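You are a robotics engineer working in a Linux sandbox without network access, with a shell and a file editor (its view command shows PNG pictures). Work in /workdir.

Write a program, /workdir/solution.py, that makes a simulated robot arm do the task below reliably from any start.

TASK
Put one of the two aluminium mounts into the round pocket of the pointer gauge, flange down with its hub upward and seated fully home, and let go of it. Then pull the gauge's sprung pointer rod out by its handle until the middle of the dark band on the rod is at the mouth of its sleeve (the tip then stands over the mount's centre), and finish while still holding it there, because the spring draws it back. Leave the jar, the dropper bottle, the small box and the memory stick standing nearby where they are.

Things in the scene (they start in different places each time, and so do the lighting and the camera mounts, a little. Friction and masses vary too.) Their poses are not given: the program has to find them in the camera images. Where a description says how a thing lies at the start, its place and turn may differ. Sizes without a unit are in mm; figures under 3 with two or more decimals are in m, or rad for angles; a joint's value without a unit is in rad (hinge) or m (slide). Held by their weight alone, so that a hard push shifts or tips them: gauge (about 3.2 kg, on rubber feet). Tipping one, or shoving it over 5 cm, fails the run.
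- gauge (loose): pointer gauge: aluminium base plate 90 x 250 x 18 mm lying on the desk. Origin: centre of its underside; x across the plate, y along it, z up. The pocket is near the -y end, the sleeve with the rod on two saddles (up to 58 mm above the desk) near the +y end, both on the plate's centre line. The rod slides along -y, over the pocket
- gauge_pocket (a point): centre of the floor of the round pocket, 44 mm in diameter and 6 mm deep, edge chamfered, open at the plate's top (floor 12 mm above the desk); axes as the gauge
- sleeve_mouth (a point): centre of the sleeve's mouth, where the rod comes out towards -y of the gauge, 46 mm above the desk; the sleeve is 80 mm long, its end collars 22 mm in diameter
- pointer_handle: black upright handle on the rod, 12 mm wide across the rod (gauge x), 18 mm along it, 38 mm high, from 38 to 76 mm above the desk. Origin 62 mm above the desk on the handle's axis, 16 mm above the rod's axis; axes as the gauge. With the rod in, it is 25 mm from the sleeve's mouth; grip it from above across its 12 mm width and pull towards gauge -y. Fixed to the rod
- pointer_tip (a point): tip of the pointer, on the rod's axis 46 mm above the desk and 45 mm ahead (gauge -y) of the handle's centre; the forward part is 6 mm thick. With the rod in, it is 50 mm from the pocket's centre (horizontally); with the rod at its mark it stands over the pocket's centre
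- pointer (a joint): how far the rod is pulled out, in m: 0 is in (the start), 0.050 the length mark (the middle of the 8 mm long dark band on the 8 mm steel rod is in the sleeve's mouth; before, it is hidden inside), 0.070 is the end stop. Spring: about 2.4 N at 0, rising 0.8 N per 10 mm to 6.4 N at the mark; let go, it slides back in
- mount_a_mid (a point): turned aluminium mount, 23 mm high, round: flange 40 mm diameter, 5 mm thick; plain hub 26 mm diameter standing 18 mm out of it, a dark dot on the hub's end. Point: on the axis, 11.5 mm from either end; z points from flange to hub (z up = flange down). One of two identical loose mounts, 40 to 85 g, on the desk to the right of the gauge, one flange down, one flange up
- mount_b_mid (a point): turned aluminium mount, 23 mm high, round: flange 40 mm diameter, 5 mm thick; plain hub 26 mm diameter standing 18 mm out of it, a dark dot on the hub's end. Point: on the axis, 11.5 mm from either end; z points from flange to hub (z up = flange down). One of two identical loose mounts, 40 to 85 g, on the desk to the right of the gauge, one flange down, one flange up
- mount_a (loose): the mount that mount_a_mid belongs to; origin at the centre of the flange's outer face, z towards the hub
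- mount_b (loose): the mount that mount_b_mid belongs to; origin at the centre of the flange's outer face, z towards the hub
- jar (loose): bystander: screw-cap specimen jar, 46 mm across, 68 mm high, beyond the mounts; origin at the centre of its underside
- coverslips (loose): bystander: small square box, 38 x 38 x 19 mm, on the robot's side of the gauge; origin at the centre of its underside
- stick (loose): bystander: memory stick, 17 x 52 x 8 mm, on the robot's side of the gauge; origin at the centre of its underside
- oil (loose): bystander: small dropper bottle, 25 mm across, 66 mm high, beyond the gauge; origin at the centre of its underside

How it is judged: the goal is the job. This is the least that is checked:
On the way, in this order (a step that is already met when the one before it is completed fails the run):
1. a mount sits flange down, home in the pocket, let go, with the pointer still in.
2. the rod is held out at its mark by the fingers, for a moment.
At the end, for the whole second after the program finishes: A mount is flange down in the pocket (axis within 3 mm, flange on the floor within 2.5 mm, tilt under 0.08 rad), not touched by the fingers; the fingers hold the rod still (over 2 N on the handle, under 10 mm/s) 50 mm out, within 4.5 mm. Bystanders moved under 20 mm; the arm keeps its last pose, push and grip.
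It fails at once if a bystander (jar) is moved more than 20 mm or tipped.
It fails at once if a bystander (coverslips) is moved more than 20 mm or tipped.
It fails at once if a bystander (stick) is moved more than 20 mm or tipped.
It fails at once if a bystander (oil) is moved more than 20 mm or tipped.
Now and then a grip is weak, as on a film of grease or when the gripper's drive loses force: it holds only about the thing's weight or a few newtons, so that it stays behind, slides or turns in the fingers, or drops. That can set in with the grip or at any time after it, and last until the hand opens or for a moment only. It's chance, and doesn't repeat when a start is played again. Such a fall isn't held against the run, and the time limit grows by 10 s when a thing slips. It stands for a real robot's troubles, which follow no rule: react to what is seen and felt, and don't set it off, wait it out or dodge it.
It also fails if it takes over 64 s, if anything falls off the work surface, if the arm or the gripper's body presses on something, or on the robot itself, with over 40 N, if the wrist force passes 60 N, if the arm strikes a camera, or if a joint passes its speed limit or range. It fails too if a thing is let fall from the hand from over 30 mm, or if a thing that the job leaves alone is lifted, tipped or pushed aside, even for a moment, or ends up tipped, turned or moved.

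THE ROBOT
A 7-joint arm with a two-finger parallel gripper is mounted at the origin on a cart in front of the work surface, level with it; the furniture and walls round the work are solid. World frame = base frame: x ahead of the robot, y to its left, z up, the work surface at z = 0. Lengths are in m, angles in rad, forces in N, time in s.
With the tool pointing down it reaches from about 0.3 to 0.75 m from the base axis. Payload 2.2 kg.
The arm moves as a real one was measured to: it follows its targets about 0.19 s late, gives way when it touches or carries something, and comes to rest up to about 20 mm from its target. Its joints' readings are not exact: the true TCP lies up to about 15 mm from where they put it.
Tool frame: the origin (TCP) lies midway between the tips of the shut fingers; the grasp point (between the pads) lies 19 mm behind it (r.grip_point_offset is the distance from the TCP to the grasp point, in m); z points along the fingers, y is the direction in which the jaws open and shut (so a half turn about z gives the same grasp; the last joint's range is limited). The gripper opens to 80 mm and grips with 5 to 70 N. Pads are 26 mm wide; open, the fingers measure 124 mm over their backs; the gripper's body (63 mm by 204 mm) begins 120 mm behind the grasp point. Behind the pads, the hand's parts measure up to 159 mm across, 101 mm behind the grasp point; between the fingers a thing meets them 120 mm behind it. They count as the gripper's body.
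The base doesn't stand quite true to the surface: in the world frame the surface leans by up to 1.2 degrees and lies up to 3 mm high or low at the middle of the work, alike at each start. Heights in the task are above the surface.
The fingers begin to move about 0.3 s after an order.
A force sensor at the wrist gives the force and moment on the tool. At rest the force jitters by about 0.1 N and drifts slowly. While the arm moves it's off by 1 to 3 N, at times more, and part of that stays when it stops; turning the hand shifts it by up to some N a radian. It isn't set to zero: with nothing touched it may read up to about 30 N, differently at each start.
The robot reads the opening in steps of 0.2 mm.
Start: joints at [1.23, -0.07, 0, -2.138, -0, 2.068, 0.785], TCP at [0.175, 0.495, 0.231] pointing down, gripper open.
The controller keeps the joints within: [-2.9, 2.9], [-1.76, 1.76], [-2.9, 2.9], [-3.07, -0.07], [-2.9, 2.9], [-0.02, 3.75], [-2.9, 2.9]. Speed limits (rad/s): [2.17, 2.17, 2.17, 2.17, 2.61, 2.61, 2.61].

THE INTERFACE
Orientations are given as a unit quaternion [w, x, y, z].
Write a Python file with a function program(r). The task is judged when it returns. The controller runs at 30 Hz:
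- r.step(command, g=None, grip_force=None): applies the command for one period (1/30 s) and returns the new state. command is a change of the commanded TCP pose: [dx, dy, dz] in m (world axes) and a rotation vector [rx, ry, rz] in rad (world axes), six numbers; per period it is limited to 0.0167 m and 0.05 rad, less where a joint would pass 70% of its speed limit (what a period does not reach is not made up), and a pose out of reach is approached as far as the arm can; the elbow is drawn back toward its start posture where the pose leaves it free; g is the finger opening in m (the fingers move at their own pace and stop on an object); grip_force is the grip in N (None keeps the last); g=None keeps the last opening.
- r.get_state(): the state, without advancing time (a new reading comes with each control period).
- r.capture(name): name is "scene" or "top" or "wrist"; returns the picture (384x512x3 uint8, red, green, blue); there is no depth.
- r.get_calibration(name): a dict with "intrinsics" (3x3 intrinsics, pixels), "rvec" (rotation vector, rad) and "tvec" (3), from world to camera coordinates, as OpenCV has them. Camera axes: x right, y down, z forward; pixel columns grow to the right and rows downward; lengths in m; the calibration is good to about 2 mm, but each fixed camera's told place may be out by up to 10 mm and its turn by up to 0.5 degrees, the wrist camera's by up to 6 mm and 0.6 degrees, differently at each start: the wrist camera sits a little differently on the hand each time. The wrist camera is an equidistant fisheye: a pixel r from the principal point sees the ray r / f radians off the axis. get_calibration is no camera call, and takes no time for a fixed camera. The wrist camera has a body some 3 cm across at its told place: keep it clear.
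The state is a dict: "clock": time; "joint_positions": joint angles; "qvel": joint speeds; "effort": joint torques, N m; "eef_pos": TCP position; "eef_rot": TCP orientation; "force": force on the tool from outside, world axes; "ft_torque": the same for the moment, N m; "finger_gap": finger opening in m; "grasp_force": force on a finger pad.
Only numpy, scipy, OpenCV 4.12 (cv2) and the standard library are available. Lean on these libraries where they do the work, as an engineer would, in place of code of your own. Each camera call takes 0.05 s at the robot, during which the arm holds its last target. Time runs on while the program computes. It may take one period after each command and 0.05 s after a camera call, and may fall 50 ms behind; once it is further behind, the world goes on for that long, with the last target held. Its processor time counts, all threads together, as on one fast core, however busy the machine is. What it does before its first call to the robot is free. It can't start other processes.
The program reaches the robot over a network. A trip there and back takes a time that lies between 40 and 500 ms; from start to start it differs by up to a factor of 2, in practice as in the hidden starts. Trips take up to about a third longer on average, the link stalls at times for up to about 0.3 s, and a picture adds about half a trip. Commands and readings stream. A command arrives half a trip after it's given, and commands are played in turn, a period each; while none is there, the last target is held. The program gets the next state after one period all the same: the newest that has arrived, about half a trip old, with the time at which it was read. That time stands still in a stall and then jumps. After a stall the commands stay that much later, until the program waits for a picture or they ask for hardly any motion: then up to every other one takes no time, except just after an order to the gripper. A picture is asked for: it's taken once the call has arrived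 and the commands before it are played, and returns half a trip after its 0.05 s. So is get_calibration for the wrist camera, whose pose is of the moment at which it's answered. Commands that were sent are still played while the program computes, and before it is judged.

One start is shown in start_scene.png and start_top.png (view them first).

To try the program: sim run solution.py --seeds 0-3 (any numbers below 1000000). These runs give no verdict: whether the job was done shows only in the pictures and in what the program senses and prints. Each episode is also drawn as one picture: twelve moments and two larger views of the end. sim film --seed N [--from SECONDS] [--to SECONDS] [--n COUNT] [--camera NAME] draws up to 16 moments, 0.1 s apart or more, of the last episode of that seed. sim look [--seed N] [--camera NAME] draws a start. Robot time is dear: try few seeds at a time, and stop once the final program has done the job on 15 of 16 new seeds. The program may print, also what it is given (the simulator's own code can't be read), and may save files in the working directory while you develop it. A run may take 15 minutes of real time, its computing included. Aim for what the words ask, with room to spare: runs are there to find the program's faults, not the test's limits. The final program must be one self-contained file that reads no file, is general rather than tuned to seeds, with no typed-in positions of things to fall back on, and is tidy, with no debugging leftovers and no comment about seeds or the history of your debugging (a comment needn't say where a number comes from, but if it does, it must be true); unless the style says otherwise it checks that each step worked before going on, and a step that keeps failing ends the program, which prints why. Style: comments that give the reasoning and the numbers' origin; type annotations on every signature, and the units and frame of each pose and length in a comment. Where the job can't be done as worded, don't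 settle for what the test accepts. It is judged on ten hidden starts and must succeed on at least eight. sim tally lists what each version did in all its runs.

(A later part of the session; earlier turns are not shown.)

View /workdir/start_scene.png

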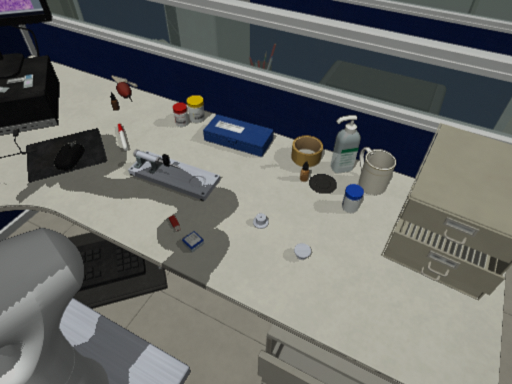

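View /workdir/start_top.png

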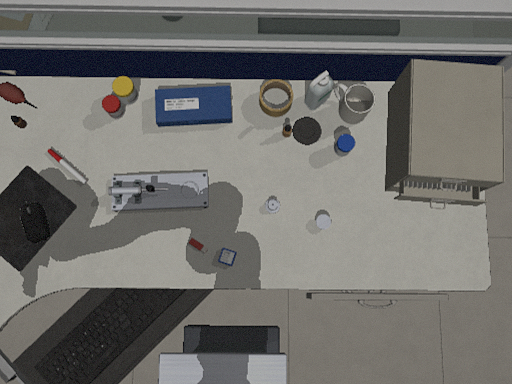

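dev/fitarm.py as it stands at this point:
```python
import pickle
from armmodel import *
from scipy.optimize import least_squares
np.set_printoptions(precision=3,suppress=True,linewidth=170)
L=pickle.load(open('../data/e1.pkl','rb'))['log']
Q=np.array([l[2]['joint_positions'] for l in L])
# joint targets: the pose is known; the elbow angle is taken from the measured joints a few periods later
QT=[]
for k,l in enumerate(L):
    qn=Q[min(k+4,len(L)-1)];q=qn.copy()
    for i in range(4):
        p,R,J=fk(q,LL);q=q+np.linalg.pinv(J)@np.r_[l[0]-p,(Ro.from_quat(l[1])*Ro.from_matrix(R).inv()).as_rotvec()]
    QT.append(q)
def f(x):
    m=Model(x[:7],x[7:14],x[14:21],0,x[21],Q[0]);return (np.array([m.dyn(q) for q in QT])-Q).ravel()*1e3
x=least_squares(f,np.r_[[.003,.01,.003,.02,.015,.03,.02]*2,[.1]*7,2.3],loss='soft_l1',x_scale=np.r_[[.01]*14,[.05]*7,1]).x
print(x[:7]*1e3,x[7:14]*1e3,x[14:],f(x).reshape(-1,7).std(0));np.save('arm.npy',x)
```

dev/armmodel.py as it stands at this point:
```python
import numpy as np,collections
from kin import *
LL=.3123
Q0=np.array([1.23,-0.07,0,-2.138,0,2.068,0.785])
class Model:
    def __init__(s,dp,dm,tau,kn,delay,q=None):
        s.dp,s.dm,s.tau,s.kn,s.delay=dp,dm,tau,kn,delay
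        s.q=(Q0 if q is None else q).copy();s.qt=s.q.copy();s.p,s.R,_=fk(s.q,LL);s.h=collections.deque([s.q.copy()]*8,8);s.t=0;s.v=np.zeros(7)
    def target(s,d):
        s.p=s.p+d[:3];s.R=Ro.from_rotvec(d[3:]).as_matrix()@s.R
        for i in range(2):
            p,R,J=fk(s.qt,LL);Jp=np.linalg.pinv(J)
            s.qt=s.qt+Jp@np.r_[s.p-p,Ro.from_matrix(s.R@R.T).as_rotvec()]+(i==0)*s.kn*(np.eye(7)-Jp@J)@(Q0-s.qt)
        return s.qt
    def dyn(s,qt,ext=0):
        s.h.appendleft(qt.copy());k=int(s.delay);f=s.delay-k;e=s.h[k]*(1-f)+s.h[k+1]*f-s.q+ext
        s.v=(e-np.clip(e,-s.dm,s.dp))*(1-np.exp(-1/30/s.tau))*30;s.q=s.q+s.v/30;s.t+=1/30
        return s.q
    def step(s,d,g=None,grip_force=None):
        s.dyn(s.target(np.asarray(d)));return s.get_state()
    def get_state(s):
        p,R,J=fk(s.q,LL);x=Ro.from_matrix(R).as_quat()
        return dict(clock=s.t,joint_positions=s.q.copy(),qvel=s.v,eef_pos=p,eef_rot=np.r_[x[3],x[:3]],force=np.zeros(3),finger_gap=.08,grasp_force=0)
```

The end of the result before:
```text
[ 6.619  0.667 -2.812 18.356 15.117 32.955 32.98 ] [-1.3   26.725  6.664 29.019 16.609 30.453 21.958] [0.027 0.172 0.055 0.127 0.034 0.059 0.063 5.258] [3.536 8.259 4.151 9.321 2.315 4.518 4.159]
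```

```bash
cd /workdir/dev; cat > /tmp/v5.py <<'E'
import pickle,sys
sys.path.insert(0,'.')
from armmodel import *
np.set_printoptions(precision=2,suppress=True,linewidth=170)
L=pickle.load(open('../data/e1.pkl','rb'))['log']
Q=np.array([l[2]['joint_positions'] for l in L]);E=np.array([l[2]['effort'] for l in L])
# at-rest samples: regress effort change on pose error
X=[];Y=[];ks=[]
for k in range(470,1010):
    if np.allclose(L[k][0],L[k-10][0]):
        l=L[k];p,R,J=fk(Q[k],LL);e=np.linalg.pinv(J)@np.r_[l[0]-p,(Ro.from_quat(l[1])*Ro.from_matrix(R).inv()).as_rotvec()]
        X.append(np.r_[e[[1,3,5]],Q[k][[1,3]],1]);Y.append(E[k]);ks.append(k)
X=np.array(X);Y=np.array(Y);W=np.linalg.lstsq(X,Y,rcond=None)[0];print(W.T,(X@W-Y).std(0))
for LLx in (.107,LL):
  J=fk(Q[700],LLx)[2];K=np.diag([40,30,50,25,35,25,10])+J.T@np.diag([750]*3+[15]*3)@J;print(K[np.ix_([1,3,5],[1,3,5])])
for k in list(range(90,1150,27)):
    l=L[k];p,R,J=fk(Q[k],LL);e=np.linalg.pinv(J)@np.r_[l[0]-p,(Ro.from_quat(l[1])*Ro.from_matrix(R).inv()).as_rotvec()]
    J=fk(Q[k])[2];K=np.diag([40,30,50,25,35,25,10])+J.T@np.diag([400]*3+[15]*3)@J
    print(k,K@e,np.round((Q[k]-Q[k-10])*1e3,1),E[k-3:k+1].mean(0))
E
python3 /tmp/v5.py
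```

```text
[[  -0.53   -5.38   -0.46   10.31   -1.78   -7.37]
 [ 166.2  -100.97  -22.54  -33.07   -1.42  -31.81]
 [-166.4   161.34  169.6  -174.21  173.39  394.36]
 [-113.9   144.44   40.12   -8.57    9.39   42.37]
 [ -21.17   21.47   19.48  -17.99   11.24   26.97]
 [ -29.95   37.64   43.02    2.89   -1.92   -2.45]
 [  -1.04    1.91    5.57    8.46    2.56    2.47]] [0.14 0.07 0.13 0.06 0.06 0.06 0.1 ]
[[ 309.7  -210.07  -54.66]
 [-210.07  245.43   67.05]
 [ -54.66   67.05   54.39]]
[[ 343.15 -287.41 -103.63]
 [-287.41  366.67  159.93]
 [-103.63  159.93  118.96]]
90 [ 0.08  0.4  -0.27  1.11  0.33  0.92 -0.34] [-71.    4.   68.4  -0.   14.6  -0.  -11.9] [ -0.69 -22.14   2.72  23.25   1.23   3.17  -0.45]
117 [-3.49  3.89 -4.17 -3.65  0.53  1.37 -0.69] [-84.9  57.7   0.  -53.4  18.7 104.3 -93.7] [ -0.41 -24.72   1.19  20.69   1.15   3.24  -0.5 ]
144 [-0.07 -0.17 -0.18 -0.3   0.44  1.03 -0.32] [-47.9  -0.   47.8   0.    3.3  -0.   -1.3] [ -0.72 -26.15   1.16  19.89   1.15   3.17  -0.43]
171 [-3.82 -2.42 -3.65 -1.21  0.77  0.93  2.18] [-66.   -6.1   1.6 -16.1   0.    6.   97.2] [ -0.43 -28.02   1.5   19.44   0.76   3.2    0.43]
198 [-0.11 -1.76 -0.03 -0.57  0.38  1.    0.52] [-31.3   0.   31.2  -0.3   0.    0.1   0.3] [ -0.87 -27.32   1.04  19.34   1.05   3.22   0.42]
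225 [-5.95 -0.08 -6.62 10.98 -0.04 -0.28 -3.01] [ -67.    33.6  -17.9  122.1   12.4  -69.3 -195.5] [ -0.88 -26.63  -0.42  22.46   1.17   1.59  -0.43]
252 [ 0.28 -0.18  0.52  1.43  0.48 -0.53 -0.43] [-25.1  37.7  10.   58.6   3.4 -24.7 -38.7] [ -0.52 -35.38   0.26  23.79   1.2    1.7   -0.39]
279 [-0.13  7.29  0.23 -5.27  0.32  0.67 -0.36] [-11.1   9.8  11.5  -0.    0.   -0.   -0. ] [ -0.92 -34.18   0.13  21.98   0.82   2.52  -0.46]
306 [-0.2  -1.24  0.21  0.01  0.43  1.2  -0.35] [-12.4  21.8  12.7  -6.2   0.   25.2  -0. ] [ -0.95 -39.15   0.05  21.04   0.99   3.27  -0.43]
333 [-0.09 -1.29  0.11  0.03  0.08  1.18 -0.3 ] [-5.1 -0.   5.4 -0.  -0.   0.1  0. ] [ -0.92 -39.13   0.29  21.06   0.6    3.26  -0.37]
360 [ 0.02 -1.34  0.05  0.06 -0.21  1.17 -0.27] [-8.  -0.   8.2  0.   0.   0.1 -0. ] [ -0.92 -39.2    0.46  21.04   0.34   3.32  -0.37]
387 [ 0.06 -1.36  0.01  0.07 -0.36  1.17 -0.25] [-4.  -0.   4.1 -0.  -0.   0.1 -0. ] [ -0.96 -39.23   0.54  21.09   0.16   3.27  -0.35]
414 [ 0.1  -1.37 -0.03  0.08 -0.48  1.17 -0.23] [-2.4 -0.   2.5 -0.  -0.   0.  -0. ] [ -0.9  -39.25   0.65  21.12   0.     3.27  -0.25]
441 [ 0.29 -1.28  0.09  0.39 -0.57  1.19 -0.21] [-2.5  0.   2.5 -0.  -0.   0.   0. ] [ -0.92 -39.27   0.67  21.11  -0.08   3.3   -0.21]
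468 [ 0.3  -1.14  0.07  0.78 -0.61  1.19 -0.17] [-1.8  0.   1.7  0.   0.   0.   0. ] [ -0.9  -39.14   0.73  21.43  -0.13   3.32  -0.17]
495 [ 0.31 -0.99  0.05  1.17 -0.64  1.19 -0.13] [-1.  -0.   0.9  0.   0.   0.   0. ] [ -0.9  -38.99   0.69  21.86  -0.19   3.2   -0.16]
522 [ 0.47 -0.74  0.17  1.86 -0.65  1.2  -0.09] [-0.7 -0.   0.5 -0.   0.  -0.   0. ] [ -0.89 -38.76   0.79  22.26  -0.29   3.28  -0.21]
549 [ 0.02 -0.36 -0.29  1.03 -0.67  0.99 -0.06] [-0.   0.4  0.   0.2  0.   0.   0. ] [ -0.87 -38.27   0.78  22.41  -0.26   3.14  -0.07]
576 [-0.13 -0.59 -0.42  0.32 -0.69  0.96 -0.09] [ 0. -0.  0.  0.  0.  0.  0.] [ -0.94 -38.39   0.85  21.96  -0.22   3.1   -0.11]
603 [-0.12 -0.87 -0.39 -0.49 -0.71  0.92 -0.15] [ 0.  -0.   0.1 -0.  -0.1  0.   0. ] [ -0.86 -38.66   0.83  21.16  -0.22   3.06  -0.14]
630 [-0.11 -1.26 -0.36 -1.15 -0.72  0.92 -0.2 ] [ 0.  -0.   0.1 -0.  -0.1 -0.   0. ] [ -0.94 -39.02   0.79  20.47  -0.23   3.01  -0.17]
657 [ 0.78 -2.06  0.49 -0.7  -0.72  1.14 -0.2 ] [-0.   0.   0.1 -0.  -0.  -0.   0. ] [ -0.9  -39.92   0.83  20.47  -0.26   3.23  -0.32]
684 [ 0.87 -2.31  0.49 -0.73 -0.72  1.17 -0.09] [-0.  0.  0.  0.  0.  0.  0.] [ -0.72 -40.12   0.69  20.43  -0.3    3.3   -0.15]
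711 [ 1.05 -2.58  0.59 -0.73 -0.73  1.17  0.02] [-0. -0. -0. -0.  0.  0. -0.] [ -0.44 -40.38   0.87  20.37  -0.31   3.3   -0.09]
738 [ 0.07 -2.61 -0.37 -0.39 -0.75  1.19  0.05] [-0.  -0.1 -0.  -0.1  0.  -0.   0. ] [ -0.2  -40.42   0.86  20.44  -0.21   3.26   0.01]
765 [-0.68 -2.52 -1.05 -0.17 -0.77  1.19 -0.  ] [ 0. -0. -0.  0.  0.  0. -0.] [ -0.91 -40.39   0.15  20.6   -0.27   3.27  -0.04]
792 [-0.65 -2.43 -0.97  0.07 -0.82  1.19 -0.12] [ 0. -0. -0. -0. -0. -0.  0.] [ -0.8  -40.31   0.1   20.8   -0.29   3.28  -0.16]
819 [-0.71 -2.34 -0.98  0.3  -0.84  1.18 -0.22] [ 0. -0.  0.  0. -0. -0. -0.] [ -0.8  -40.21   0.02  21.03  -0.26   3.28  -0.22]
846 [-0.17 -2.94 -0.43  0.77 -0.86  1.13 -0.28] [-0.  0. -0. -0. -0.  0.  0.] [ -0.81 -40.04   0.06  21.22  -0.27   3.25  -0.4 ]
873 [-0.18 -3.23 -0.43  0.99 -0.85  0.96 -0.28] [ 0.   0.  -0.  -0.  -0.1 -0.  -0. ] [ -0.86 -40.4    0.05  21.52  -0.3    3.11  -0.31]
900 [-0.18 -3.17 -0.44  0.99 -0.85  0.72 -0.28] [ 0. -0.  0.  0. -0. -0. -0.] [ -0.84 -40.18   0.05  21.57  -0.25   2.86  -0.32]
927 [-0.19 -1.92 -0.43  0.18 -0.84  0.59 -0.28] [-0. -0.  0. -0. -0. -0.  0.] [ -0.91 -40.11   0.03  21.7   -0.25   2.6   -0.31]
954 [-0.19 -1.07 -0.43 -0.39 -0.83  0.65 -0.28] [ 0. -0.  0.  0. -0.  0. -0.] [ -0.91 -39.29   0.14  21.08  -0.28   2.73  -0.34]
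981 [-0.19 -0.23 -0.42 -0.96 -0.83  0.71 -0.28] [-0. -0.  0. -0. -0. -0.  0.] [ -0.9  -38.46   0.13  20.5   -0.21   2.82  -0.38]
1008 [-0.89 -0.96 -1.07 -1.97 -0.84  0.82 -0.32] [-0.  0. -0.  0. -0. -0.  0.] [ -0.92 -38.01   0.08  20.48  -0.29   3.    -0.34]
1035 [-1.67 -4.37 -1.75 -5.62 -1.05  0.83 -0.48] [ -33.1 -169.9  -23.9 -213.2   -4.4   40.6  -53.3] [ -0.35 -30.41  -0.25  19.75  -0.31   3.33  -0.41]
1062 [-0.36 -1.68 -0.23 -0.29 -0.69  1.24  0.16] [-0.  -0.  -0.   0.  -0.   0.1 -0.2] [ -0.92 -26.94   0.29  19.14  -0.26   3.28  -0.45]
1089 [-3.26 -0.24 -2.12  5.01  2.58 -0.1   7.33] [ -3.2   3.   22.6  34.5  -0.   -0.  350.6] [ -0.96 -25.45   0.68  21.39   0.25   1.78   0.44]
1116 [-0.42  0.32 -0.43  2.65  0.54 -0.8   3.01] [  0.1  26.1   7.8  51.6   0.  -25.1 282.1] [  0.55 -29.16   0.62  22.14   0.08   1.5    0.42]
Traceback (most recent call last):
  File "/tmp/v5.py", line 17, in <module>
    l=L[k];p,R,J=fk(Q[k],LL);e=np.linalg.pinv(J)@np.r_[l[0]-p,(Ro.from_quat(l[1])*Ro.from_matrix(R).inv()).as_rotvec()]
      ~^^^
IndexError: list index out of range
```

```bash
cd /workdir/dev; python3 - <<'E'
s=open('armmodel.py').read()
s=s.replace("""    def __init__(s,dp,dm,tau,kn,delay,q=None):
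        s.dp,s.dm,s.tau,s.kn,s.delay=dp,dm,tau,kn,delay
""","""    def __init__(s,x,kn=.02,q=None):
        s.x=x;s.kn=kn;s.delay=x[19];s.F=np.zeros(3)
""")
a=s.index("    def dyn");b=s.index("    def step")
s=s[:a]+'''    def dyn(s,qt,J=None):
        x=s.x;s.h.appendleft(qt.copy());k=int(s.delay);f=s.delay-k;e=s.h[k]*(1-f)+s.h[k+1]*f-s.q
        if J is None: J=fk(s.q,LL)[2]
        Jx=J.copy();Jx[:3]+=np.cross(J[3:].T,J[3:,6]*(x[18]-LL)).T
        K=np.diag([40,30,50,25,35,25,10.])*x[20]+Jx.T@np.diag([x[14]]*3+[x[15]]*3)@Jx
        D=np.diag([4,6,5,5,3,2,1.])*x[21]+Jx.T@np.diag([x[16]]*3+[x[17]]*3)@Jx+K/60
        t=K@e+x[7:14]+J[:3].T@s.F;v=s.v.copy()
        for it in range(6):
            for j in range(7):
                r=t[j]-D[j]@v+D[j,j]*v[j];v[j]=(r-min(max(r,-x[j]),x[j]))/D[j,j]
        s.v=v;s.q=s.q+v/30;s.t+=1/30
        return s.q
'''+s[b:]
open('armmodel.py','w').write(s)
s=open('fitarm.py').read()
s=s[:s.index('def f(x)')]+'''JS=[fk(q,LL)[2] for q in Q]
def f(x):
    m=Model(x,0,Q[0]);return np.r_[(np.array([m.dyn(q,J) for q,J in zip(QT,JS)])-Q)[90:].ravel()*1e3,x[7:14]*30]
x0=np.r_[.4,1.1,.45,1,.7,.8,.43,np.zeros(7),400,15,37,2,.107,1.5,1,1]
x=least_squares(f,x0,loss='soft_l1',x_scale=np.r_[[.2]*14,100,5,10,1,.05,1,.2,.2],max_nfev=20).x
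print(x,f(x)[:-7].reshape(-1,7).std(0));np.save('arm.npy',x)
'''
open('fitarm.py','w').write(s)
E
time python3 fitarm.py
```

```text
Traceback (most recent call last):
  File "/workdir/dev/fitarm.py", line 18, in <module>
    x=least_squares(f,x0,loss='soft_l1',x_scale=np.r_[[.2]*14,100,5,10,1,.05,1,.2,.2],max_nfev=20).x
      ~~~~~~~~~~~~~^^^^^^^^^^^^^^^^^^^^^^^^^^^^^^^^^^^^^^^^^^^^^^^^^^^^^^^^^^^^^^^^^^^^^^^^^^^^^^^
  File "/workdir/dev/fitarm.py", line 16, in f
    m=Model(x,0,Q[0]);return np.r_[(np.array([m.dyn(q,J) for q,J in zip(QT,JS)])-Q)[90:].ravel()*1e3,x[7:14]*30]
                                              ~~~~~^^^^^
  File "/workdir/dev/armmodel.py", line 16, in dyn
    x=s.x;s.h.appendleft(qt.copy());k=int(s.delay);f=s.delay-k;e=s.h[k]*(1-f)+s.h[k+1]*f-s.q
                                                                 ~~~^^^
IndexError: deque index out of range

real	0m9.336s
user	0m10.135s
sys	0m0.136s
```

```bash
cd /workdir/dev; python3 - <<'E'
import pickle,numpy as np
L=pickle.load(open('../data/e1.pkl','rb'))['log']
for k in list(range(1005,1052))+list(range(276,316)):
    l=L[k];print(k,'%.3f'%l[2]['clock'],np.round(l[0]*1e3,1),np.round(l[2]['eef_pos']*1e3,1),np.round(l[2]['effort'][[1,3,5]],2),np.round(l[2]['force'],1))
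E
sed -i 's/\[s.q.copy()\]\*8,8/[s.q.copy()]*30,30/' armmodel.py; sed -i 's/.107,1.5,1,1\]/.107,3.2,1,1]/; s/max_nfev=20/max_nfev=25,bounds=(np.r_[np.zeros(7),-np.ones(7),np.zeros(8)],np.r_[np.full(19,5e3),6,5,5])/' fitarm.py; python3 fitarm.py
```

```text
1005 35.200 [ 545.5 -223.   110. ] [ 546.3 -218.4  110.4] [-38.03  20.47   3.08] [  8.5  17.8 -29.3]
1006 35.233 [ 544.1 -223.   110. ] [ 546.3 -218.4  110.4] [-38.04  20.49   3.02] [  8.8  17.9 -29.1]
1007 35.267 [ 541.9 -222.9  110. ] [ 546.3 -218.4  110.4] [-37.96  20.49   2.92] [  8.7  17.6 -29.2]
1008 35.300 [ 538.9 -222.9  110. ] [ 546.3 -218.4  110.4] [-38.01  20.48   2.97] [  8.5  17.8 -29.3]
1009 35.333 [ 535.2 -222.8  110. ] [ 546.3 -218.4  110.4] [-38.03  20.45   3.01] [  8.5  17.7 -29.2]
1010 35.367 [ 530.8 -222.7  110. ] [ 546.2 -218.4  110.3] [-38.21  20.28   2.94] [  8.9  17.9 -28.7]
1011 35.400 [ 525.9 -222.6  110. ] [ 546.  -218.4  110.2] [-38.48  20.1    3.01] [  8.8  17.7 -29.1]
1012 35.433 [ 520.4 -222.5  110. ] [ 545.5 -218.4  109.8] [-38.95  19.88   3.11] [  9.  17. -29.]
1013 35.467 [ 514.5 -222.4  110. ] [ 544.7 -218.4  109.2] [-39.67  19.68   3.15] [  8.2  16.9 -28.6]
1014 35.500 [ 508.1 -222.2  110. ] [ 543.6 -218.5  108.3] [-40.32  19.62   3.22] [  9.   17.3 -28.3]
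1015 35.533 [ 501.5 -222.1  110. ] [ 542.  -218.7  107.2] [-40.75  19.63   3.25] [  9.5  17.1 -28.5]
1016 35.567 [ 494.6 -221.9  110. ] [ 539.8 -218.9  106. ] [-41.05  19.54   3.24] [ 10.5  16.6 -29. ]
1017 35.600 [ 487.5 -221.8  110. ] [ 537.1 -219.2  104.7] [-41.29  19.71   3.25] [  9.4  17.8 -29.5]
1018 35.633 [ 480.3 -221.6  110. ] [ 533.7 -219.5  103.5] [-41.24  19.7    3.25] [ 10.2  18.1 -30. ]
1019 35.667 [ 473.  -221.5  110. ] [ 529.7 -219.9  102.4] [-41.1   19.83   3.2 ] [  9.4  17.9 -29.1]
1020 35.700 [ 465.7 -221.4  110. ] [ 525.1 -220.3  101.5] [-40.84  19.82   3.24] [  9.2  17.6 -30.2]
1021 35.733 [ 458.5 -221.2  110. ] [ 519.8 -220.8  100.8] [-40.33  19.76   3.28] [  9.   18.4 -29.8]
1022 35.767 [ 451.4 -221.1  110. ] [ 514.1 -221.3  100.3] [-39.86  19.71   3.34] [ 10.4  17.8 -31. ]
1023 35.800 [ 444.5 -220.9  110. ] [ 507.9 -221.8  100. ] [-39.26  19.85   3.23] [ 10.6  18.2 -30.3]
1024 35.833 [ 437.9 -220.8  110. ] [ 501.3 -222.2  100. ] [-38.47  19.73   3.25] [  9.5  19.8 -30.1]
1025 35.867 [ 431.5 -220.6  110. ] [ 494.4 -222.6  100.1] [-37.67  19.63   3.26] [  9.1  18.6 -29.6]
1026 35.900 [ 425.6 -220.5  110. ] [ 487.2 -222.9  100.3] [-36.77  19.76   3.29] [  9.2  17.1 -28.5]
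1027 35.933 [ 420.1 -220.4  110. ] [ 480.  -223.1  100.7] [-35.89  19.52   3.19] [  8.1  18.  -28.6]
1028 35.967 [ 415.2 -220.3  110. ] [ 472.6 -223.3  101.2] [-35.    19.63   3.35] [  8.7  17.2 -28.7]
1029 36.000 [ 410.8 -220.2  110. ] [ 465.2 -223.3  101.6] [-34.06  19.55   3.22] [  9.2  17.3 -28.8]
1030 36.033 [ 407.1 -220.1  110. ] [ 457.9 -223.2  102.2] [-33.18  19.61   3.16] [  8.2  18.3 -28.2]
1031 36.067 [ 404.1 -220.1  110. ] [ 450.8 -223.1  102.7] [-32.41  19.6    3.24] [  9.1  19.2 -28.1]
1032 36.100 [ 401.9 -220.   110. ] [ 443.8 -222.8  103.2] [-31.52  19.66   3.31] [  8.4  16.9 -28.9]
1033 36.133 [ 400.5 -220.   110. ] [ 437.2 -222.5  103.7] [-30.7   19.8    3.33] [  6.5  17.1 -28.9]
1034 36.167 [ 400. -220.  110.] [ 431.  -222.1  104.1] [-30.09  19.74   3.34] [  7.2  17.8 -30.1]
1035 36.200 [ 400. -220.  110.] [ 425.3 -221.6  104.6] [-29.32  19.81   3.33] [  6.5  16.8 -29.7]
1036 36.233 [ 400. -220.  110.] [ 420.1 -221.1  105. ] [-28.71  20.     3.34] [  6.4  16.9 -30.8]
1037 36.267 [ 400. -220.  110.] [ 415.5 -220.5  105.4] [-28.16  19.95   3.36] [  6.4  17.4 -29.3]
1038 36.300 [ 400. -220.  110.] [ 411.6 -219.8  105.8] [-27.66  19.96   3.34] [  7.9  16.9 -29.6]
1039 36.333 [ 400. -220.  110.] [ 408.4 -219.1  106.2] [-27.13  20.1    3.44] [  7.4  16.9 -29. ]
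1040 36.367 [ 400. -220.  110.] [ 405.9 -218.5  106.6] [-26.91  19.92   3.39] [  7.2  16.8 -29.6]
1041 36.400 [ 400. -220.  110.] [ 404.2 -217.8  107. ] [-26.68  19.96   3.35] [  7.8  18.7 -30. ]
1042 36.433 [ 400. -220.  110.] [ 402.9 -217.2  107.3] [-26.59  19.72   3.27] [  7.9  17.7 -29.5]
1043 36.467 [ 400. -220.  110.] [ 402.1 -216.7  107.6] [-26.51  19.56   3.39] [  8.3  18.  -29.3]
1044 36.500 [ 400. -220.  110.] [ 401.6 -216.4  107.8] [-26.57  19.49   3.41] [  8.5  17.6 -29.2]
1045 36.533 [ 400. -220.  110.] [ 401.3 -216.2  107.9] [-26.83  19.36   3.3 ] [  9.3  17.8 -29.4]
1046 36.567 [ 400. -220.  110.] [ 401.1 -216.1  107.9] [-26.91  19.16   3.22] [  8.4  17.8 -29.1]
1047 36.600 [ 400. -220.  110.] [ 401.  -216.   107.8] [-26.92  19.28   3.32] [  8.8  18.1 -29.3]
1048 36.633 [ 400. -220.  110.] [ 401.  -216.   107.7] [-27.03  19.16   3.28] [  8.5  17.7 -29.1]
1049 36.667 [ 400. -220.  110.] [ 401.  -216.   107.7] [-27.05  19.23   3.4 ] [  8.7  17.8 -29.6]
1050 36.700 [ 400. -220.  110.] [ 401.  -216.   107.6] [-26.9   19.17   3.32] [  8.5  17.6 -29.1]
1051 36.733 [ 400. -220.  110.] [ 401.  -216.   107.6] [-26.96  19.2    3.28] [  8.6  18.1 -29.3]
276 10.267 [ 550.  -220.   176.7] [ 548.5 -219.5  194.8] [-34.24  22.43   2.16] [  7.9  17.6 -29.3]
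277 10.300 [ 550.  -220.   172.6] [ 548.3 -219.4  193.8] [-34.21  22.08   2.39] [  8.6  17.2 -28.5]
278 10.333 [ 550.  -220.   168.3] [ 548.  -219.3  192.3] [-34.1   21.8    2.71] [  9.   17.4 -29.4]
279 10.367 [ 550.  -220.   163.9] [ 547.6 -219.1  190.5] [-34.18  21.61   2.84] [  8.6  16.8 -29.4]
280 10.400 [ 550.  -220.   159.5] [ 547.1 -219.   188.3] [-34.34  21.42   3.2 ] [  7.9  18.2 -28.5]
281 10.433 [ 550. -220.  155.] [ 546.5 -218.8  185.7] [-34.49  21.18   3.34] [  9.   18.1 -28.6]
282 10.467 [ 550.  -220.   150.5] [ 546.1 -218.7  182.7] [-34.69  21.17   3.46] [  9.3  18.4 -28.8]
283 10.500 [ 550.  -220.   146.1] [ 545.9 -218.8  179.3] [-34.78  20.97   3.36] [  8.9  17.2 -27.6]
284 10.533 [ 550.  -220.   141.7] [ 546.  -218.9  175.5] [-35.09  21.04   3.33] [  9.3  17.2 -28.1]
285 10.567 [ 550.  -220.   137.4] [ 546.1 -219.   171.4] [-35.37  21.02   3.28] [  8.6  16.9 -28.7]
286 10.600 [ 550.  -220.   133.3] [ 546.3 -219.2  166.9] [-35.76  21.17   3.16] [  9.4  16.9 -28.8]
287 10.633 [ 550.  -220.   129.4] [ 546.4 -219.4  162.2] [-36.29  21.16   3.21] [  9.9  15.8 -28.9]
288 10.667 [ 550.  -220.   125.8] [ 546.5 -219.5  157.4] [-36.61  21.35   3.27] [  9.7  16.6 -27.5]
289 10.700 [ 550.  -220.   122.4] [ 546.5 -219.7  152.5] [-36.95  21.38   3.36] [ 10.1  16.7 -27.7]
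290 10.733 [ 550.  -220.   119.4] [ 546.5 -219.8  147.6] [-37.46  21.43   3.35] [  9.4  16.6 -29.2]
291 10.767 [ 550.  -220.   116.7] [ 546.5 -219.9  142.7] [-37.72  21.44   3.4 ] [  7.4  16.7 -28.7]
292 10.800 [ 550.  -220.   114.4] [ 546.5 -220.   138. ] [-37.89  21.53   3.36] [  7.2  15.8 -29.2]
293 10.833 [ 550.  -220.   112.5] [ 546.4 -220.   133.6] [-38.29  21.65   3.3 ] [  8.   16.8 -30.4]
294 10.867 [ 550.  -220.   111.1] [ 546.3 -220.1  129.4] [-38.56  21.55   3.39] [  7.5  16.6 -29.9]
295 10.900 [ 550.  -220.   110.3] [ 546.3 -220.2  125.4] [-38.75  21.59   3.48] [  9.5  16.9 -30. ]
296 10.933 [ 550. -220.  110.] [ 546.2 -220.2  121.8] [-38.9   21.39   3.3 ] [  9.   16.5 -30.4]
297 10.967 [ 550. -220.  110.] [ 546.2 -220.2  118.6] [-39.19  21.51   3.29] [  8.9  18.  -30.2]
298 11.000 [ 550. -220.  110.] [ 546.1 -220.2  115.8] [-39.31  21.48   3.34] [  8.9  17.4 -30.6]
299 11.033 [ 550. -220.  110.] [ 546.1 -220.3  113.4] [-39.58  21.47   3.25] [  8.9  16.9 -29.6]
300 11.067 [ 550. -220.  110.] [ 546.  -220.3  111.4] [-39.57  21.42   3.43] [  9.1  17.7 -30.5]
301 11.100 [ 550. -220.  110.] [ 546.  -220.3  110. ] [-39.82  21.37   3.32] [  8.6  16.8 -30.3]
302 11.133 [ 550. -220.  110.] [ 546.  -220.3  109. ] [-39.64  21.26   3.37] [  8.4  17.1 -30. ]
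303 11.167 [ 550. -220.  110.] [ 546.1 -220.2  108.4] [-39.29  21.08   3.35] [  7.9  17.9 -30. ]
304 11.200 [ 550. -220.  110.] [ 546.1 -220.2  108.2] [-39.08  21.14   3.27] [  8.4  17.8 -29.9]
305 11.233 [ 550. -220.  110.] [ 546.1 -220.2  108.2] [-39.13  20.98   3.26] [  8.4  18.  -29.3]
306 11.267 [ 550. -220.  110.] [ 546.2 -220.2  108.2] [-39.12  20.95   3.2 ] [  8.5  17.6 -29.4]
307 11.300 [ 550. -220.  110.] [ 546.3 -220.2  108.2] [-38.98  20.9    3.33] [  8.3  17.5 -29.3]
308 11.333 [ 550. -220.  110.] [ 546.3 -220.1  108.2] [-38.97  20.94   3.28] [  8.3  17.5 -29.4]
309 11.367 [ 550. -220.  110.] [ 546.4 -220.1  108.2] [-39.03  21.07   3.38] [  8.1  17.6 -29.5]
310 11.400 [ 550. -220.  110.] [ 546.4 -220.1  108.2] [-38.96  20.94   3.2 ] [  8.3  17.5 -29.2]
311 11.433 [ 550. -220.  110.] [ 546.5 -220.   108.2] [-39.01  21.     3.24] [  8.5  17.8 -29.7]
312 11.467 [ 550. -220.  110.] [ 546.5 -220.   108.2] [-39.05  20.93   3.36] [  8.3  17.6 -29.7]
313 11.500 [ 550. -220.  110.] [ 546.5 -219.9  108.1] [-39.06  20.99   3.22] [  8.4  17.7 -30. ]
314 11.533 [ 550. -220.  110.] [ 546.5 -219.9  108.1] [-39.09  21.04   3.22] [  8.3  17.5 -29.2]
315 11.567 [ 550. -220.  110.] [ 546.5 -219.8  108.1] [-39.12  21.01   3.39] [  8.4  17.8 -29.4]
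[  0.071   1.111   0.094   0.976   0.75    0.857   0.541  -0.028   1.478   0.401  -0.578   0.198  -0.351  -0.155 400.343  18.384  39.855   1.786   0.148   4.564   0.983
   0.818] [3.773 5.742 3.334 3.959 1.221 2.547 1.513]
```

```bash
cd /workdir/dev; cat > ctl.py <<'E'
from armmodel import *
import multiprocessing as mp
np.set_printoptions(precision=2,suppress=True,linewidth=170)
x=np.load('arm.npy');x[0]=.4;x[2]=.45;x[7]=x[9]=0;x[8]=.8;x[10]=-.3
def trial(a):
    ki,kp,sat,kr,seed=a
    rg=np.random.default_rng(seed);y=x.copy();y[:7]*=rg.uniform(.8,1.3,7);y[19]+=rg.uniform(0,1.2)
    p0=np.array([rg.uniform(.42,.65),rg.uniform(-.3,.1),.11]);R=Ro.from_euler('z',1.57)*Ro.from_euler('x',np.pi)
    q=Q0.copy();q[0]=0;q[6]=-.8;st=p0+[rg.uniform(-.1,.1),rg.choice([-.15,.15]),0]
    for i in range(30):
        p,Rm,J=fk(q,LL);Jp=np.linalg.pinv(J);q=q+.5*Jp@np.r_[st-p,(R*Ro.from_matrix(Rm).inv()).as_rotvec()]+.3*(i<20)*(np.eye(7)-Jp@J)@(Q0-q)
    m=Model(y,.02,q);ref=m.p.copy();cmd=np.r_[ref,0,0,0];I=np.zeros(6);H=collections.deque([ref.copy()]*8,8);s=m.get_state();out=[]
    def tick():
        nonlocal cmd,I,s
        H.append(ref.copy());w=s['eef_rot'];e=np.r_[H[0]-s['eef_pos'],(R*Ro.from_quat([*w[1:],w[0]]).inv()).as_rotvec()]
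        mv=np.abs(H[-1]-H[0])*30/7; wt=np.r_[1/(1+(mv/.02)**2),1,1,1]/(1+(np.linalg.norm(mv)/.1)**4)
        I+=wt*e*np.r_[[ki]*3,[kr]*3]/30
        c=np.r_[ref+np.clip(kp*e[:3]*wt[:3],-sat,sat),0,0,0]+I;s=m.step(c-cmd);cmd=c
    def move(p,T,w):
        nonlocal ref
        u=np.linspace(0,1,int(T*30)+1)[1:];a=ref.copy()
        for k in u*u*(3-2*u): ref=a+(p-a)*k;tick()
        for i in range(int(w*30)):tick()
        out.append(np.r_[s['eef_pos']-ref,np.linalg.norm(J[:3]@s['qvel'])]*1e3)
    move(p0,1.2,.5);move(p0+[.003,-.002,-.07],1,.5);move(ref+[*rg.uniform(-.002,.002,2),0],.1,.8);move(ref+[0,0,-.012],.6,.2)
    return out
with mp.Pool(4) as P:
  for c in [(0,0,0,0),(2,0,0,0),(3.5,0,0,0),(3,.7,.003,0),(3,.7,.003,1),(4.5,.7,.003,1),(4,1,.003,1),(4,1.5,.002,1),(6,1,.003,1),(4,1,.003,2.5)]:
    o=np.array(P.map(trial,[(*c,i) for i in range(16)]));print(c,*np.sqrt((o**2).mean(0)))
E
OMP_NUM_THREADS=1 python3 ctl.py
```

```text
(0, 0, 0, 0) [2.75 2.54 3.03 5.89] [5.6  2.72 3.38 9.27] [4.89 2.72 2.21 4.88] [ 4.43  2.55  4.26 10.78]
(2, 0, 0, 0) [ 1.97  1.38  1.14 17.  ] [ 3.27  1.14  2.23 19.12] [1.01 0.82 2.16 6.64] [ 1.09  0.34  2.76 11.64]
(3.5, 0, 0, 0) [ 2.45  2.19  0.62 24.41] [ 1.33  0.93  1.09 29.19] [ 2.95  1.28  3.11 12.49] [ 2.27  1.02  6.23 15.83]
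(3, 0.7, 0.003, 0) [ 2.39  2.95  0.48 13.98] [ 1.1   0.77  1.99 17.  ] [1.35 0.71 1.8  7.1 ] [ 0.69  0.95  4.64 25.17]
(3, 0.7, 0.003, 1) [ 2.14  3.    0.44 14.84] [ 1.63  0.74  2.05 16.25] [1.63 0.87 1.4  7.33] [ 1.29  1.39  3.9  22.17]
(4.5, 0.7, 0.003, 1) [ 3.09  4.29  0.78 19.04] [ 1.11  0.76  4.05 17.86] [ 2.68  0.82  1.23 10.22] [ 3.    1.24  5.51 22.16]
(4, 1, 0.003, 1) [ 2.71  3.88  0.49 20.45] [ 1.18  0.67  3.38 17.78] [2.22 0.84 1.03 7.2 ] [ 2.52  1.34  5.02 22.59]
(4, 1.5, 0.002, 1) [ 2.59  3.49  0.51 23.2 ] [ 1.17  0.84  2.76 23.17] [ 2.3   1.04  1.12 13.67] [ 2.69  1.44  5.32 18.1 ]
(6, 1, 0.003, 1) [ 4.01  5.57  0.85 25.99] [ 1.97  1.07  5.66 14.25] [ 2.1   1.32  1.36 29.83] [ 2.13  1.24  4.24 33.83]
(4, 1, 0.003, 2.5) [ 2.53  3.94  0.51 21.71] [ 1.69  0.78  3.51 19.06] [2.02 0.81 1.47 4.86] [ 2.99  1.34  4.82 23.7 ]
```

```bash
cd /workdir; cat > solution.py <<'E'
"""Seat a mount in the pointer gauge's pocket, then hold the rod out at its mark.

The top camera only says roughly where things are (its calibration and the joint
readings are each out by a centimetre or so). Every contact is prepared with the wrist
camera from close by, where those errors cancel, and heights are settled by touch.
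Bare aluminium can vanish against the desk, so the landmarks are the dark details: the
gauge's screws and handle, and the dot on a mount's hub.

Units are m, rad, N and s. Frames:
  world  the base frame as the joint readings give it
  tool   origin at the TCP, z along the fingers, y along the jaws' travel
  gauge  origin under the plate's centre, x across it, y towards the sleeve, z up
"""
from __future__ import annotations

from collections import deque
from dataclasses import dataclass
from typing import Any, Sequence

import cv2
import numpy as np
from scipy.optimize import least_squares
from scipy.spatial.transform import Rotation

Array = np.ndarray
UP = np.array([0.0, 0.0, 1.0])
RATE = 30.0  # control periods per second

# Gauge, in m in the gauge frame. Heights and distances along the rod are from the task;
# the screws, the saddles and the pocket's y were measured in wrist pictures.
PLATE_HALF = np.array([0.045, 0.125])
PLATE_TOP = 0.018
POCKET = np.array([0.0, -0.078, 0.012])  # centre of its floor
HANDLE = np.array([0.0, POCKET[1] + 0.095, 0.062])  # with the rod in
HANDLE_WIDTH, HANDLE_LENGTH = 0.012, 0.018
MOUTH_Y = HANDLE[1] + 0.025
ROD_TOP = 0.050
MARK = 0.050  # travel of the rod to its mark
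CORNER_SCREWS = np.array([[x, y, 0.0185] for y in (-0.117, 0.117) for x in (-0.037, 0.037)])
SADDLE_SCREWS = np.array([[x, y, 0.026] for y in (0.056, 0.106) for x in (-0.023, 0.023)])
SCREWS = np.vstack([CORNER_SCREWS, SADDLE_SCREWS])
SCREW_DIAMETER = 0.0075

# Mount, in m: sizes from the task, the dot measured in wrist pictures.
MOUNT_HEIGHT, HUB_DIAMETER, FLANGE_RADIUS = 0.023, 0.026, 0.020
DOT_DIAMETER = 0.0045

# Midpoint of the two fingertip corners that the wrist camera sees; m, tool frame.
FINGERTIP_CORNERS = np.array([0.008, 0.0, 0.0])

# TCP heights in m.
TRAVEL_HEIGHT = 0.105  # above the desk: clears the handle (76 mm) with a mount in hand
GRIP_HEIGHT = 0.011  # above a mount's underside: clear of flange and plate, 12 mm of hub held
HANDLE_GRIP_HEIGHT = 0.048  # above the desk: the pads cover the handle's upper 28 mm

MOUNT_OPENING = 0.054  # 7 mm of room either side of the flange
HANDLE_OPENING = 0.040
GRIP_FORCE = 40.0  # several times what the mount's weight or the 6.4 N spring needs
TOUCH_FORCE = 4.0  # just above the 1 to 3 N by which the sensor errs in motion
MARK_TOLERANCE = 0.0015  # a third of what the task allows
ATTEMPTS = 4


class StepFailed(Exception):
    """A step did not have the intended result; the message says what was sensed."""


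@dataclass(frozen=True)
class Pose:
    """A frame's orientation and origin (m) in its parent frame."""

    rot: Rotation
    pos: Array

    @staticmethod
    def level(pos: Array, yaw: float) -> Pose:
        """The frame at pos (m) that is turned by yaw (rad) about its parent's z."""
        return Pose(Rotation.from_euler("z", yaw), np.array(pos, float))

    @property
    def yaw(self) -> float:
        """Heading of the x axis in the parent frame, rad."""
        x_axis = self.rot.apply([1.0, 0.0, 0.0])
        return float(np.arctan2(x_axis[1], x_axis[0]))

    def apply(self, points: Array | Sequence[float]) -> Array:
        """Points (m) from this frame into the parent frame."""
        return self.rot.apply(points) + self.pos

    def inv(self) -> Pose:
        return Pose(self.rot.inv(), -self.rot.inv().apply(self.pos))

    def __mul__(self, other: Pose) -> Pose:
        return Pose(self.rot * other.rot, self.apply(other.pos))


# ------------------------------------------------------------------------------ vision


@dataclass(frozen=True)
class View:
    """An RGB picture with its intrinsics (pixels) and its camera's pose (world)."""

    image: Array
    intrinsics: Array
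    camera: Pose
    fisheye: bool

    def project(self, points: Array) -> Array:
        """Pixels of N x 3 points (m, world), for the wrist's equidistant fisheye."""
        local = self.camera.inv().apply(points).reshape(-1, 1, 3)
        zero = np.zeros(3)
        return cv2.fisheye.projectPoints(local, zero, zero, self.intrinsics, np.zeros(4))[0][:, 0]

    def at_height(self, point: Array, height: float) -> Array:
        """Where the line of sight through point (m, world) has the given world z (m)."""
        sight = point - self.camera.pos
        return self.camera.pos + sight * (height - self.camera.pos[2]) / sight[2]


class Patch:
    """A view resampled onto a rectangle in a frame's xy plane, at true scale.

    frame is in the world and is the rectangle's centre; half is half its size and
    cell the size of a pixel, in m. Columns run along x, rows along y.
    """

    def __init__(self, view: View, frame: Pose, half: Sequence[float], cell: float) -> None:
        self.frame, self.cell = frame, cell
        self.middle = np.round(np.array(half) / cell)
        local = view.camera.inv() * frame
        axes = local.rot.as_matrix()[:, :2] * cell
        pixel_to_ray = np.column_stack([axes, local.pos - axes @ self.middle])
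        lens = cv2.fisheye if view.fisheye else cv2
        size = tuple(int(n) for n in 2 * self.middle + 1)
        u, v = lens.initUndistortRectifyMap(
            view.intrinsics, np.zeros(4), np.linalg.inv(pixel_to_ray), np.eye(3), size, cv2.CV_32FC1)
        self.rgb = cv2.remap(view.image, u, v, cv2.INTER_LINEAR, borderMode=cv2.BORDER_REPLICATE)
        rows, cols = view.image.shape[:2]
        self.seen = (u >= 0) & (u <= cols - 1) & (v >= 0) & (v <= rows - 1)
        self.seen &= ~(finger_colour(self.rgb) > FINGER_COLOUR)
        # In the logarithm, a surface's contrast is the same in light and in shadow.
        self.log = np.log(cv2.cvtColor(self.rgb.astype(np.float32), cv2.COLOR_RGB2GRAY) + 5.0)

    def to_world(self, row: float, col: float) -> Array:
        """The point (m, world) that a pixel shows."""
        return self.frame.apply([*((np.array([col, row]) - self.middle) * self.cell), 0.0])

    def disc(self, diameter: float) -> Array:
        """A round structuring element of the given diameter (m)."""
        return cv2.getStructuringElement(cv2.MORPH_ELLIPSE, (int(diameter / self.cell) | 1,) * 2)

    def dark_details(self, size: float) -> Array:
        """Contrast of dark things narrower than size (m); wide shadows give nothing."""
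        return cv2.morphologyEx(self.log, cv2.MORPH_BLACKHAT, self.disc(size))

    def spots(self, diameter: float, field: float) -> tuple[Array, Array]:
        """Per pixel, the likeness (-1 to 1) to a dark spot in a plain field, and its depth.

        diameter and field are in m; depth is the logarithm of the brightness ratio.
        """
        dark = self.dark_details(1.5 * diameter + 0.003)
        n = int(field / self.cell / 2)
        radius = np.hypot(*np.mgrid[-n:n + 1, -n:n + 1]) * self.cell
        spot = np.clip((diameter / 2 - radius) / 0.0015 + 0.5, 0, 1).astype(np.float32)
        padded = cv2.copyMakeBorder(dark, n, n, n, n, cv2.BORDER_REFLECT)
        likeness = cv2.matchTemplate(padded, spot, cv2.TM_CCOEFF_NORMED)
        depth = cv2.matchTemplate(padded, spot, cv2.TM_CCOEFF) / (spot.var() * spot.size)
        whole = cv2.erode(self.seen.astype(np.uint8), self.disc(diameter + 0.003))
        return likeness * whole, depth


FINGER_COLOUR = 0.55  # midway between the fingers' 0.8 and the warmest desk's 0.3


def finger_colour(rgb: Array) -> Array:
    """How orange each pixel is, whatever its brightness: (red - blue) / red."""
    red, blue = rgb[..., 0].astype(np.float32), rgb[..., 2].astype(np.float32)
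    return (red - blue) / (red + 8.0)


def fingertip_midpoint(image: Array, intrinsics: Array, gap: float) -> Array:
    """Midpoint of the fingertip corners (m, camera frame), the jaws being gap (m) apart."""
    zoom = 4  # for corners to a quarter of a pixel
    colour = cv2.resize(finger_colour(image), None, fx=zoom, fy=zoom, interpolation=cv2.INTER_LINEAR)
    _, labels, stats, centres = cv2.connectedComponentsWithStats((colour > FINGER_COLOUR).astype(np.uint8))
    fingers = sorted(1 + np.argsort(stats[1:, cv2.CC_STAT_AREA])[-2:], key=lambda k: centres[k, 0])
    if len(fingers) < 2:
        raise StepFailed("the wrist camera does not show both fingers")
    corners = []
    for label, inward in zip(fingers, (1, -1)):
        rows, cols = np.nonzero(labels == label)
        reach = inward * cols - rows  # the corner points up and inwards
        tip = reach >= reach.max() - 2
        corners.append([cols[tip].mean(), rows[tip].mean()])
    pixels = (np.array(corners) + 0.5) / zoom - 0.5
    rays = np.c_[cv2.fisheye.undistortPoints(pixels[:, None], intrinsics, np.zeros(4))[:, 0], np.ones(2)]
    # The jaws travel parallel to the picture's rows, so both corners are equally deep.
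    return rays.mean(axis=0) * gap / np.linalg.norm(rays[1] - rays[0])


def gauge_template(cell: float) -> Array:
    """The gauge's dark details from above, laid out like a Patch with pixels of cell (m)."""
    half = np.round(PLATE_HALF / cell).astype(int) + 2
    y, x = np.mgrid[-half[1]:half[1] + 1, -half[0]:half[0] + 1] * cell
    template = np.zeros(x.shape, np.float32)
    for screw in SADDLE_SCREWS:
        template[(abs(x - screw[0]) < 0.008) & (abs(y - screw[1]) < 0.008)] = 0.3
    for screw in SCREWS:
        template[np.hypot(x - screw[0], y - screw[1]) < SCREW_DIAMETER / 2] = 0.8
    template[(abs(x) < 0.7 * HANDLE_WIDTH) & (abs(y - HANDLE[1]) < 0.6 * HANDLE_LENGTH)] = 1.0
    return cv2.GaussianBlur(template, (0, 0), 0.002 / cell)


def search_gauge(view: View, around: Pose, half: Sequence[float], turns: Array) -> Pose:
    """The gauge's rough pose (world) within half (m) and turns (rad) of the pose around."""
    cell, plane = 0.002, SADDLE_SCREWS[0, 2]
    template = gauge_template(cell)
    offset = np.array(template.shape) // 2
    best_score, best = 0.0, around
    for turn in turns:
        patch = Patch(view, around * Pose.level(plane * UP, turn), PLATE_HALF + half, cell)
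        dark = np.minimum(patch.dark_details(0.026), 1.0) * patch.seen
        scores = cv2.matchTemplate(cv2.GaussianBlur(dark, (0, 0), 1), template, cv2.TM_CCOEFF_NORMED)
        _, score, _, (col, row) = cv2.minMaxLoc(scores)
        if score > best_score:
            centre = patch.to_world(row + offset[0], col + offset[1])
            best_score, best = score, Pose(patch.frame.rot, centre - plane * UP)
    print(f"gauge match {best_score:.2f}")
    if best_score < 0.4:
        raise StepFailed(f"no gauge in the picture (best match {best_score:.2f})")
    return best


def find_spot(view: View, frame: Pose, reach: float, diameter: float) -> Array | None:
    """The dark spot of the given diameter (m) within reach (m) of the frame's origin.

    It is looked for in the frame's xy plane; frame and result (m) are in the world.
    """
    cell, margin = 0.00025, diameter
    patch = Patch(view, frame, [reach + margin] * 2, cell)
    likeness, depth = patch.spots(diameter, diameter + 0.004)
    n = int(margin / cell)
    _, score, _, (col, row) = cv2.minMaxLoc((likeness * (depth > 0.15))[n:-n, n:-n])
    return patch.to_world(row + n, col + n) if score > 0.65 else None


def fit_gauge(view: View, prior: Pose, shift: float, turn: float, screws_needed: int) -> Pose:
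    """The gauge's pose (world) from its screws in a wrist view.

    The prior is trusted to about shift (m) and turn (rad); it settles whatever the
    visible screws leave open.
    """
    found = [(screw, find_spot(view, prior * Pose.level(screw, 0.0), 0.007, SCREW_DIAMETER)) for screw in SCREWS]
    found = [(screw, spot) for screw, spot in found if spot is not None]
    if len(found) < screws_needed:
        raise StepFailed(f"only {len(found)} of the gauge's screws are in sight")
    model, spots = map(np.array, zip(*found))
    pixels = view.project(spots)
    pixel_noise = 0.4

    def pose(change: Array) -> Pose:
        return prior * Pose(Rotation.from_rotvec(change[3:] * turn), change[:3] * shift)

    def residuals(change: Array) -> Array:
        return np.r_[(view.project(pose(change).apply(model)) - pixels).ravel() / pixel_noise, change]

    fit = least_squares(residuals, np.zeros(6), loss="soft_l1")
    misses = np.linalg.norm(fit.fun[:-6].reshape(-1, 2), axis=1) * pixel_noise
    print("fit", len(found), np.round(misses, 1), np.round(fit.x[:3] * shift * 1e3, 1), np.round(np.degrees(fit.x[3:] * turn), 2))
    if np.sum(misses < 1.5) < screws_needed:
        raise StepFailed("the spots seen do not fit the gauge's screws")
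    return pose(fit.x)


def find_hubs(view: View, centre: Array, half: Sequence[float], gauge: Pose, least: float) -> list[Array]:
    """Dots of upright mounts (m, world), the likeliest first.

    They are looked for at the height of centre (m, world), within half (m) of it, and
    must reach the likeness least. A mount that lies flange up shows no dot.
    """
    patch = Patch(view, Pose.level(centre, 0.0), half, 0.001)
    likeness, depth = patch.spots(DOT_DIAMETER, 0.6 * HUB_DIAMETER)
    # A hub is plain metal about as bright as the desk, even in the arm's shadow.
    hub = cv2.blur(patch.rgb, (15, 15)).astype(np.float32)
    desk = np.median(patch.rgb[::4, ::4].reshape(-1, 3), axis=0)
    relative = hub / desk
    metal = (relative.min(axis=2) > 0.3) & (relative.max(axis=2) < 1.45 * relative.min(axis=2))
    score = likeness * metal * (depth > (0.3 if view.fisheye else 0.1))
    peaks = np.argwhere((score > least) & (score == cv2.dilate(score, np.ones((21, 21)))))
    screws = np.array([view.at_height(screw, centre[2]) for screw in gauge.apply(SCREWS)])
    dots = []
    for row, col in sorted(peaks, key=lambda peak: -score[tuple(peak)]):
        dot = patch.to_world(row, col)
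        if np.linalg.norm(screws - dot, axis=1).min() > 0.012:
            print("hub", np.round(dot, 3), round(float(score[row, col]), 2), round(float(depth[row, col]), 2), np.round(relative[row, col], 2))
            dots.append(dot)
    return dots
E
cat > dev/t_top.py <<'E'
import sys,glob,pickle,time;sys.path.insert(0,'/workdir')
from solution import *
cv2.setNumThreads(1)
D=pickle.load(open('/workdir/data/e1.pkl','rb'));c=D['shots'][0][2]
cam=Pose(Ro:=Rotation.from_rotvec(c['rvec']),c['tvec']).inv()
out=[]
for f in sorted(glob.glob('/workdir/data/top/*.png'))+['/workdir/start_top.png']:
    print(f[-6:]);im=cv2.imread(f);v=View(im[...,::-1].copy(),c['intrinsics'],cam,False);t=time.process_time()
    g=search_gauge(v,Pose.level([.53,.1,0],0),[.2,.22],np.radians(np.arange(-45,46,3)));t1=time.process_time()
    h=find_hubs(v,np.array([.52,g.apply(POCKET)[1]-.28,.023]),[.2,.24],g,.45)
    print(np.round(g.pos,3),round(np.degrees(g.yaw)),t1-t,time.process_time()-t1)
    P=lambda p:cv2.projectPoints(np.array(p,float),c['rvec'],c['tvec'],c['intrinsics'],None)[0][:,0].round().astype(int)
    for p in P(g.apply(CORNER_SCREWS)):cv2.circle(im,p,4,(0,0,255))
    for i,d in enumerate(h):cv2.circle(im,P([d])[0],11,(0,255,0) if i==0 else (255,0,255))
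    out.append(im[70:300,90:430])
cv2.imwrite('/tmp/m2.png',np.vstack([np.hstack(out[i:i+5]) for i in range(1,41,5)]))
for i in range(2,13):
    n,im,c,s=D['shots'][i]
    if s['finger_gap']>.04:print(fingertip_midpoint(im,c['intrinsics'],s['finger_gap'])*1e3)
E
python3 dev/t_top.py
```

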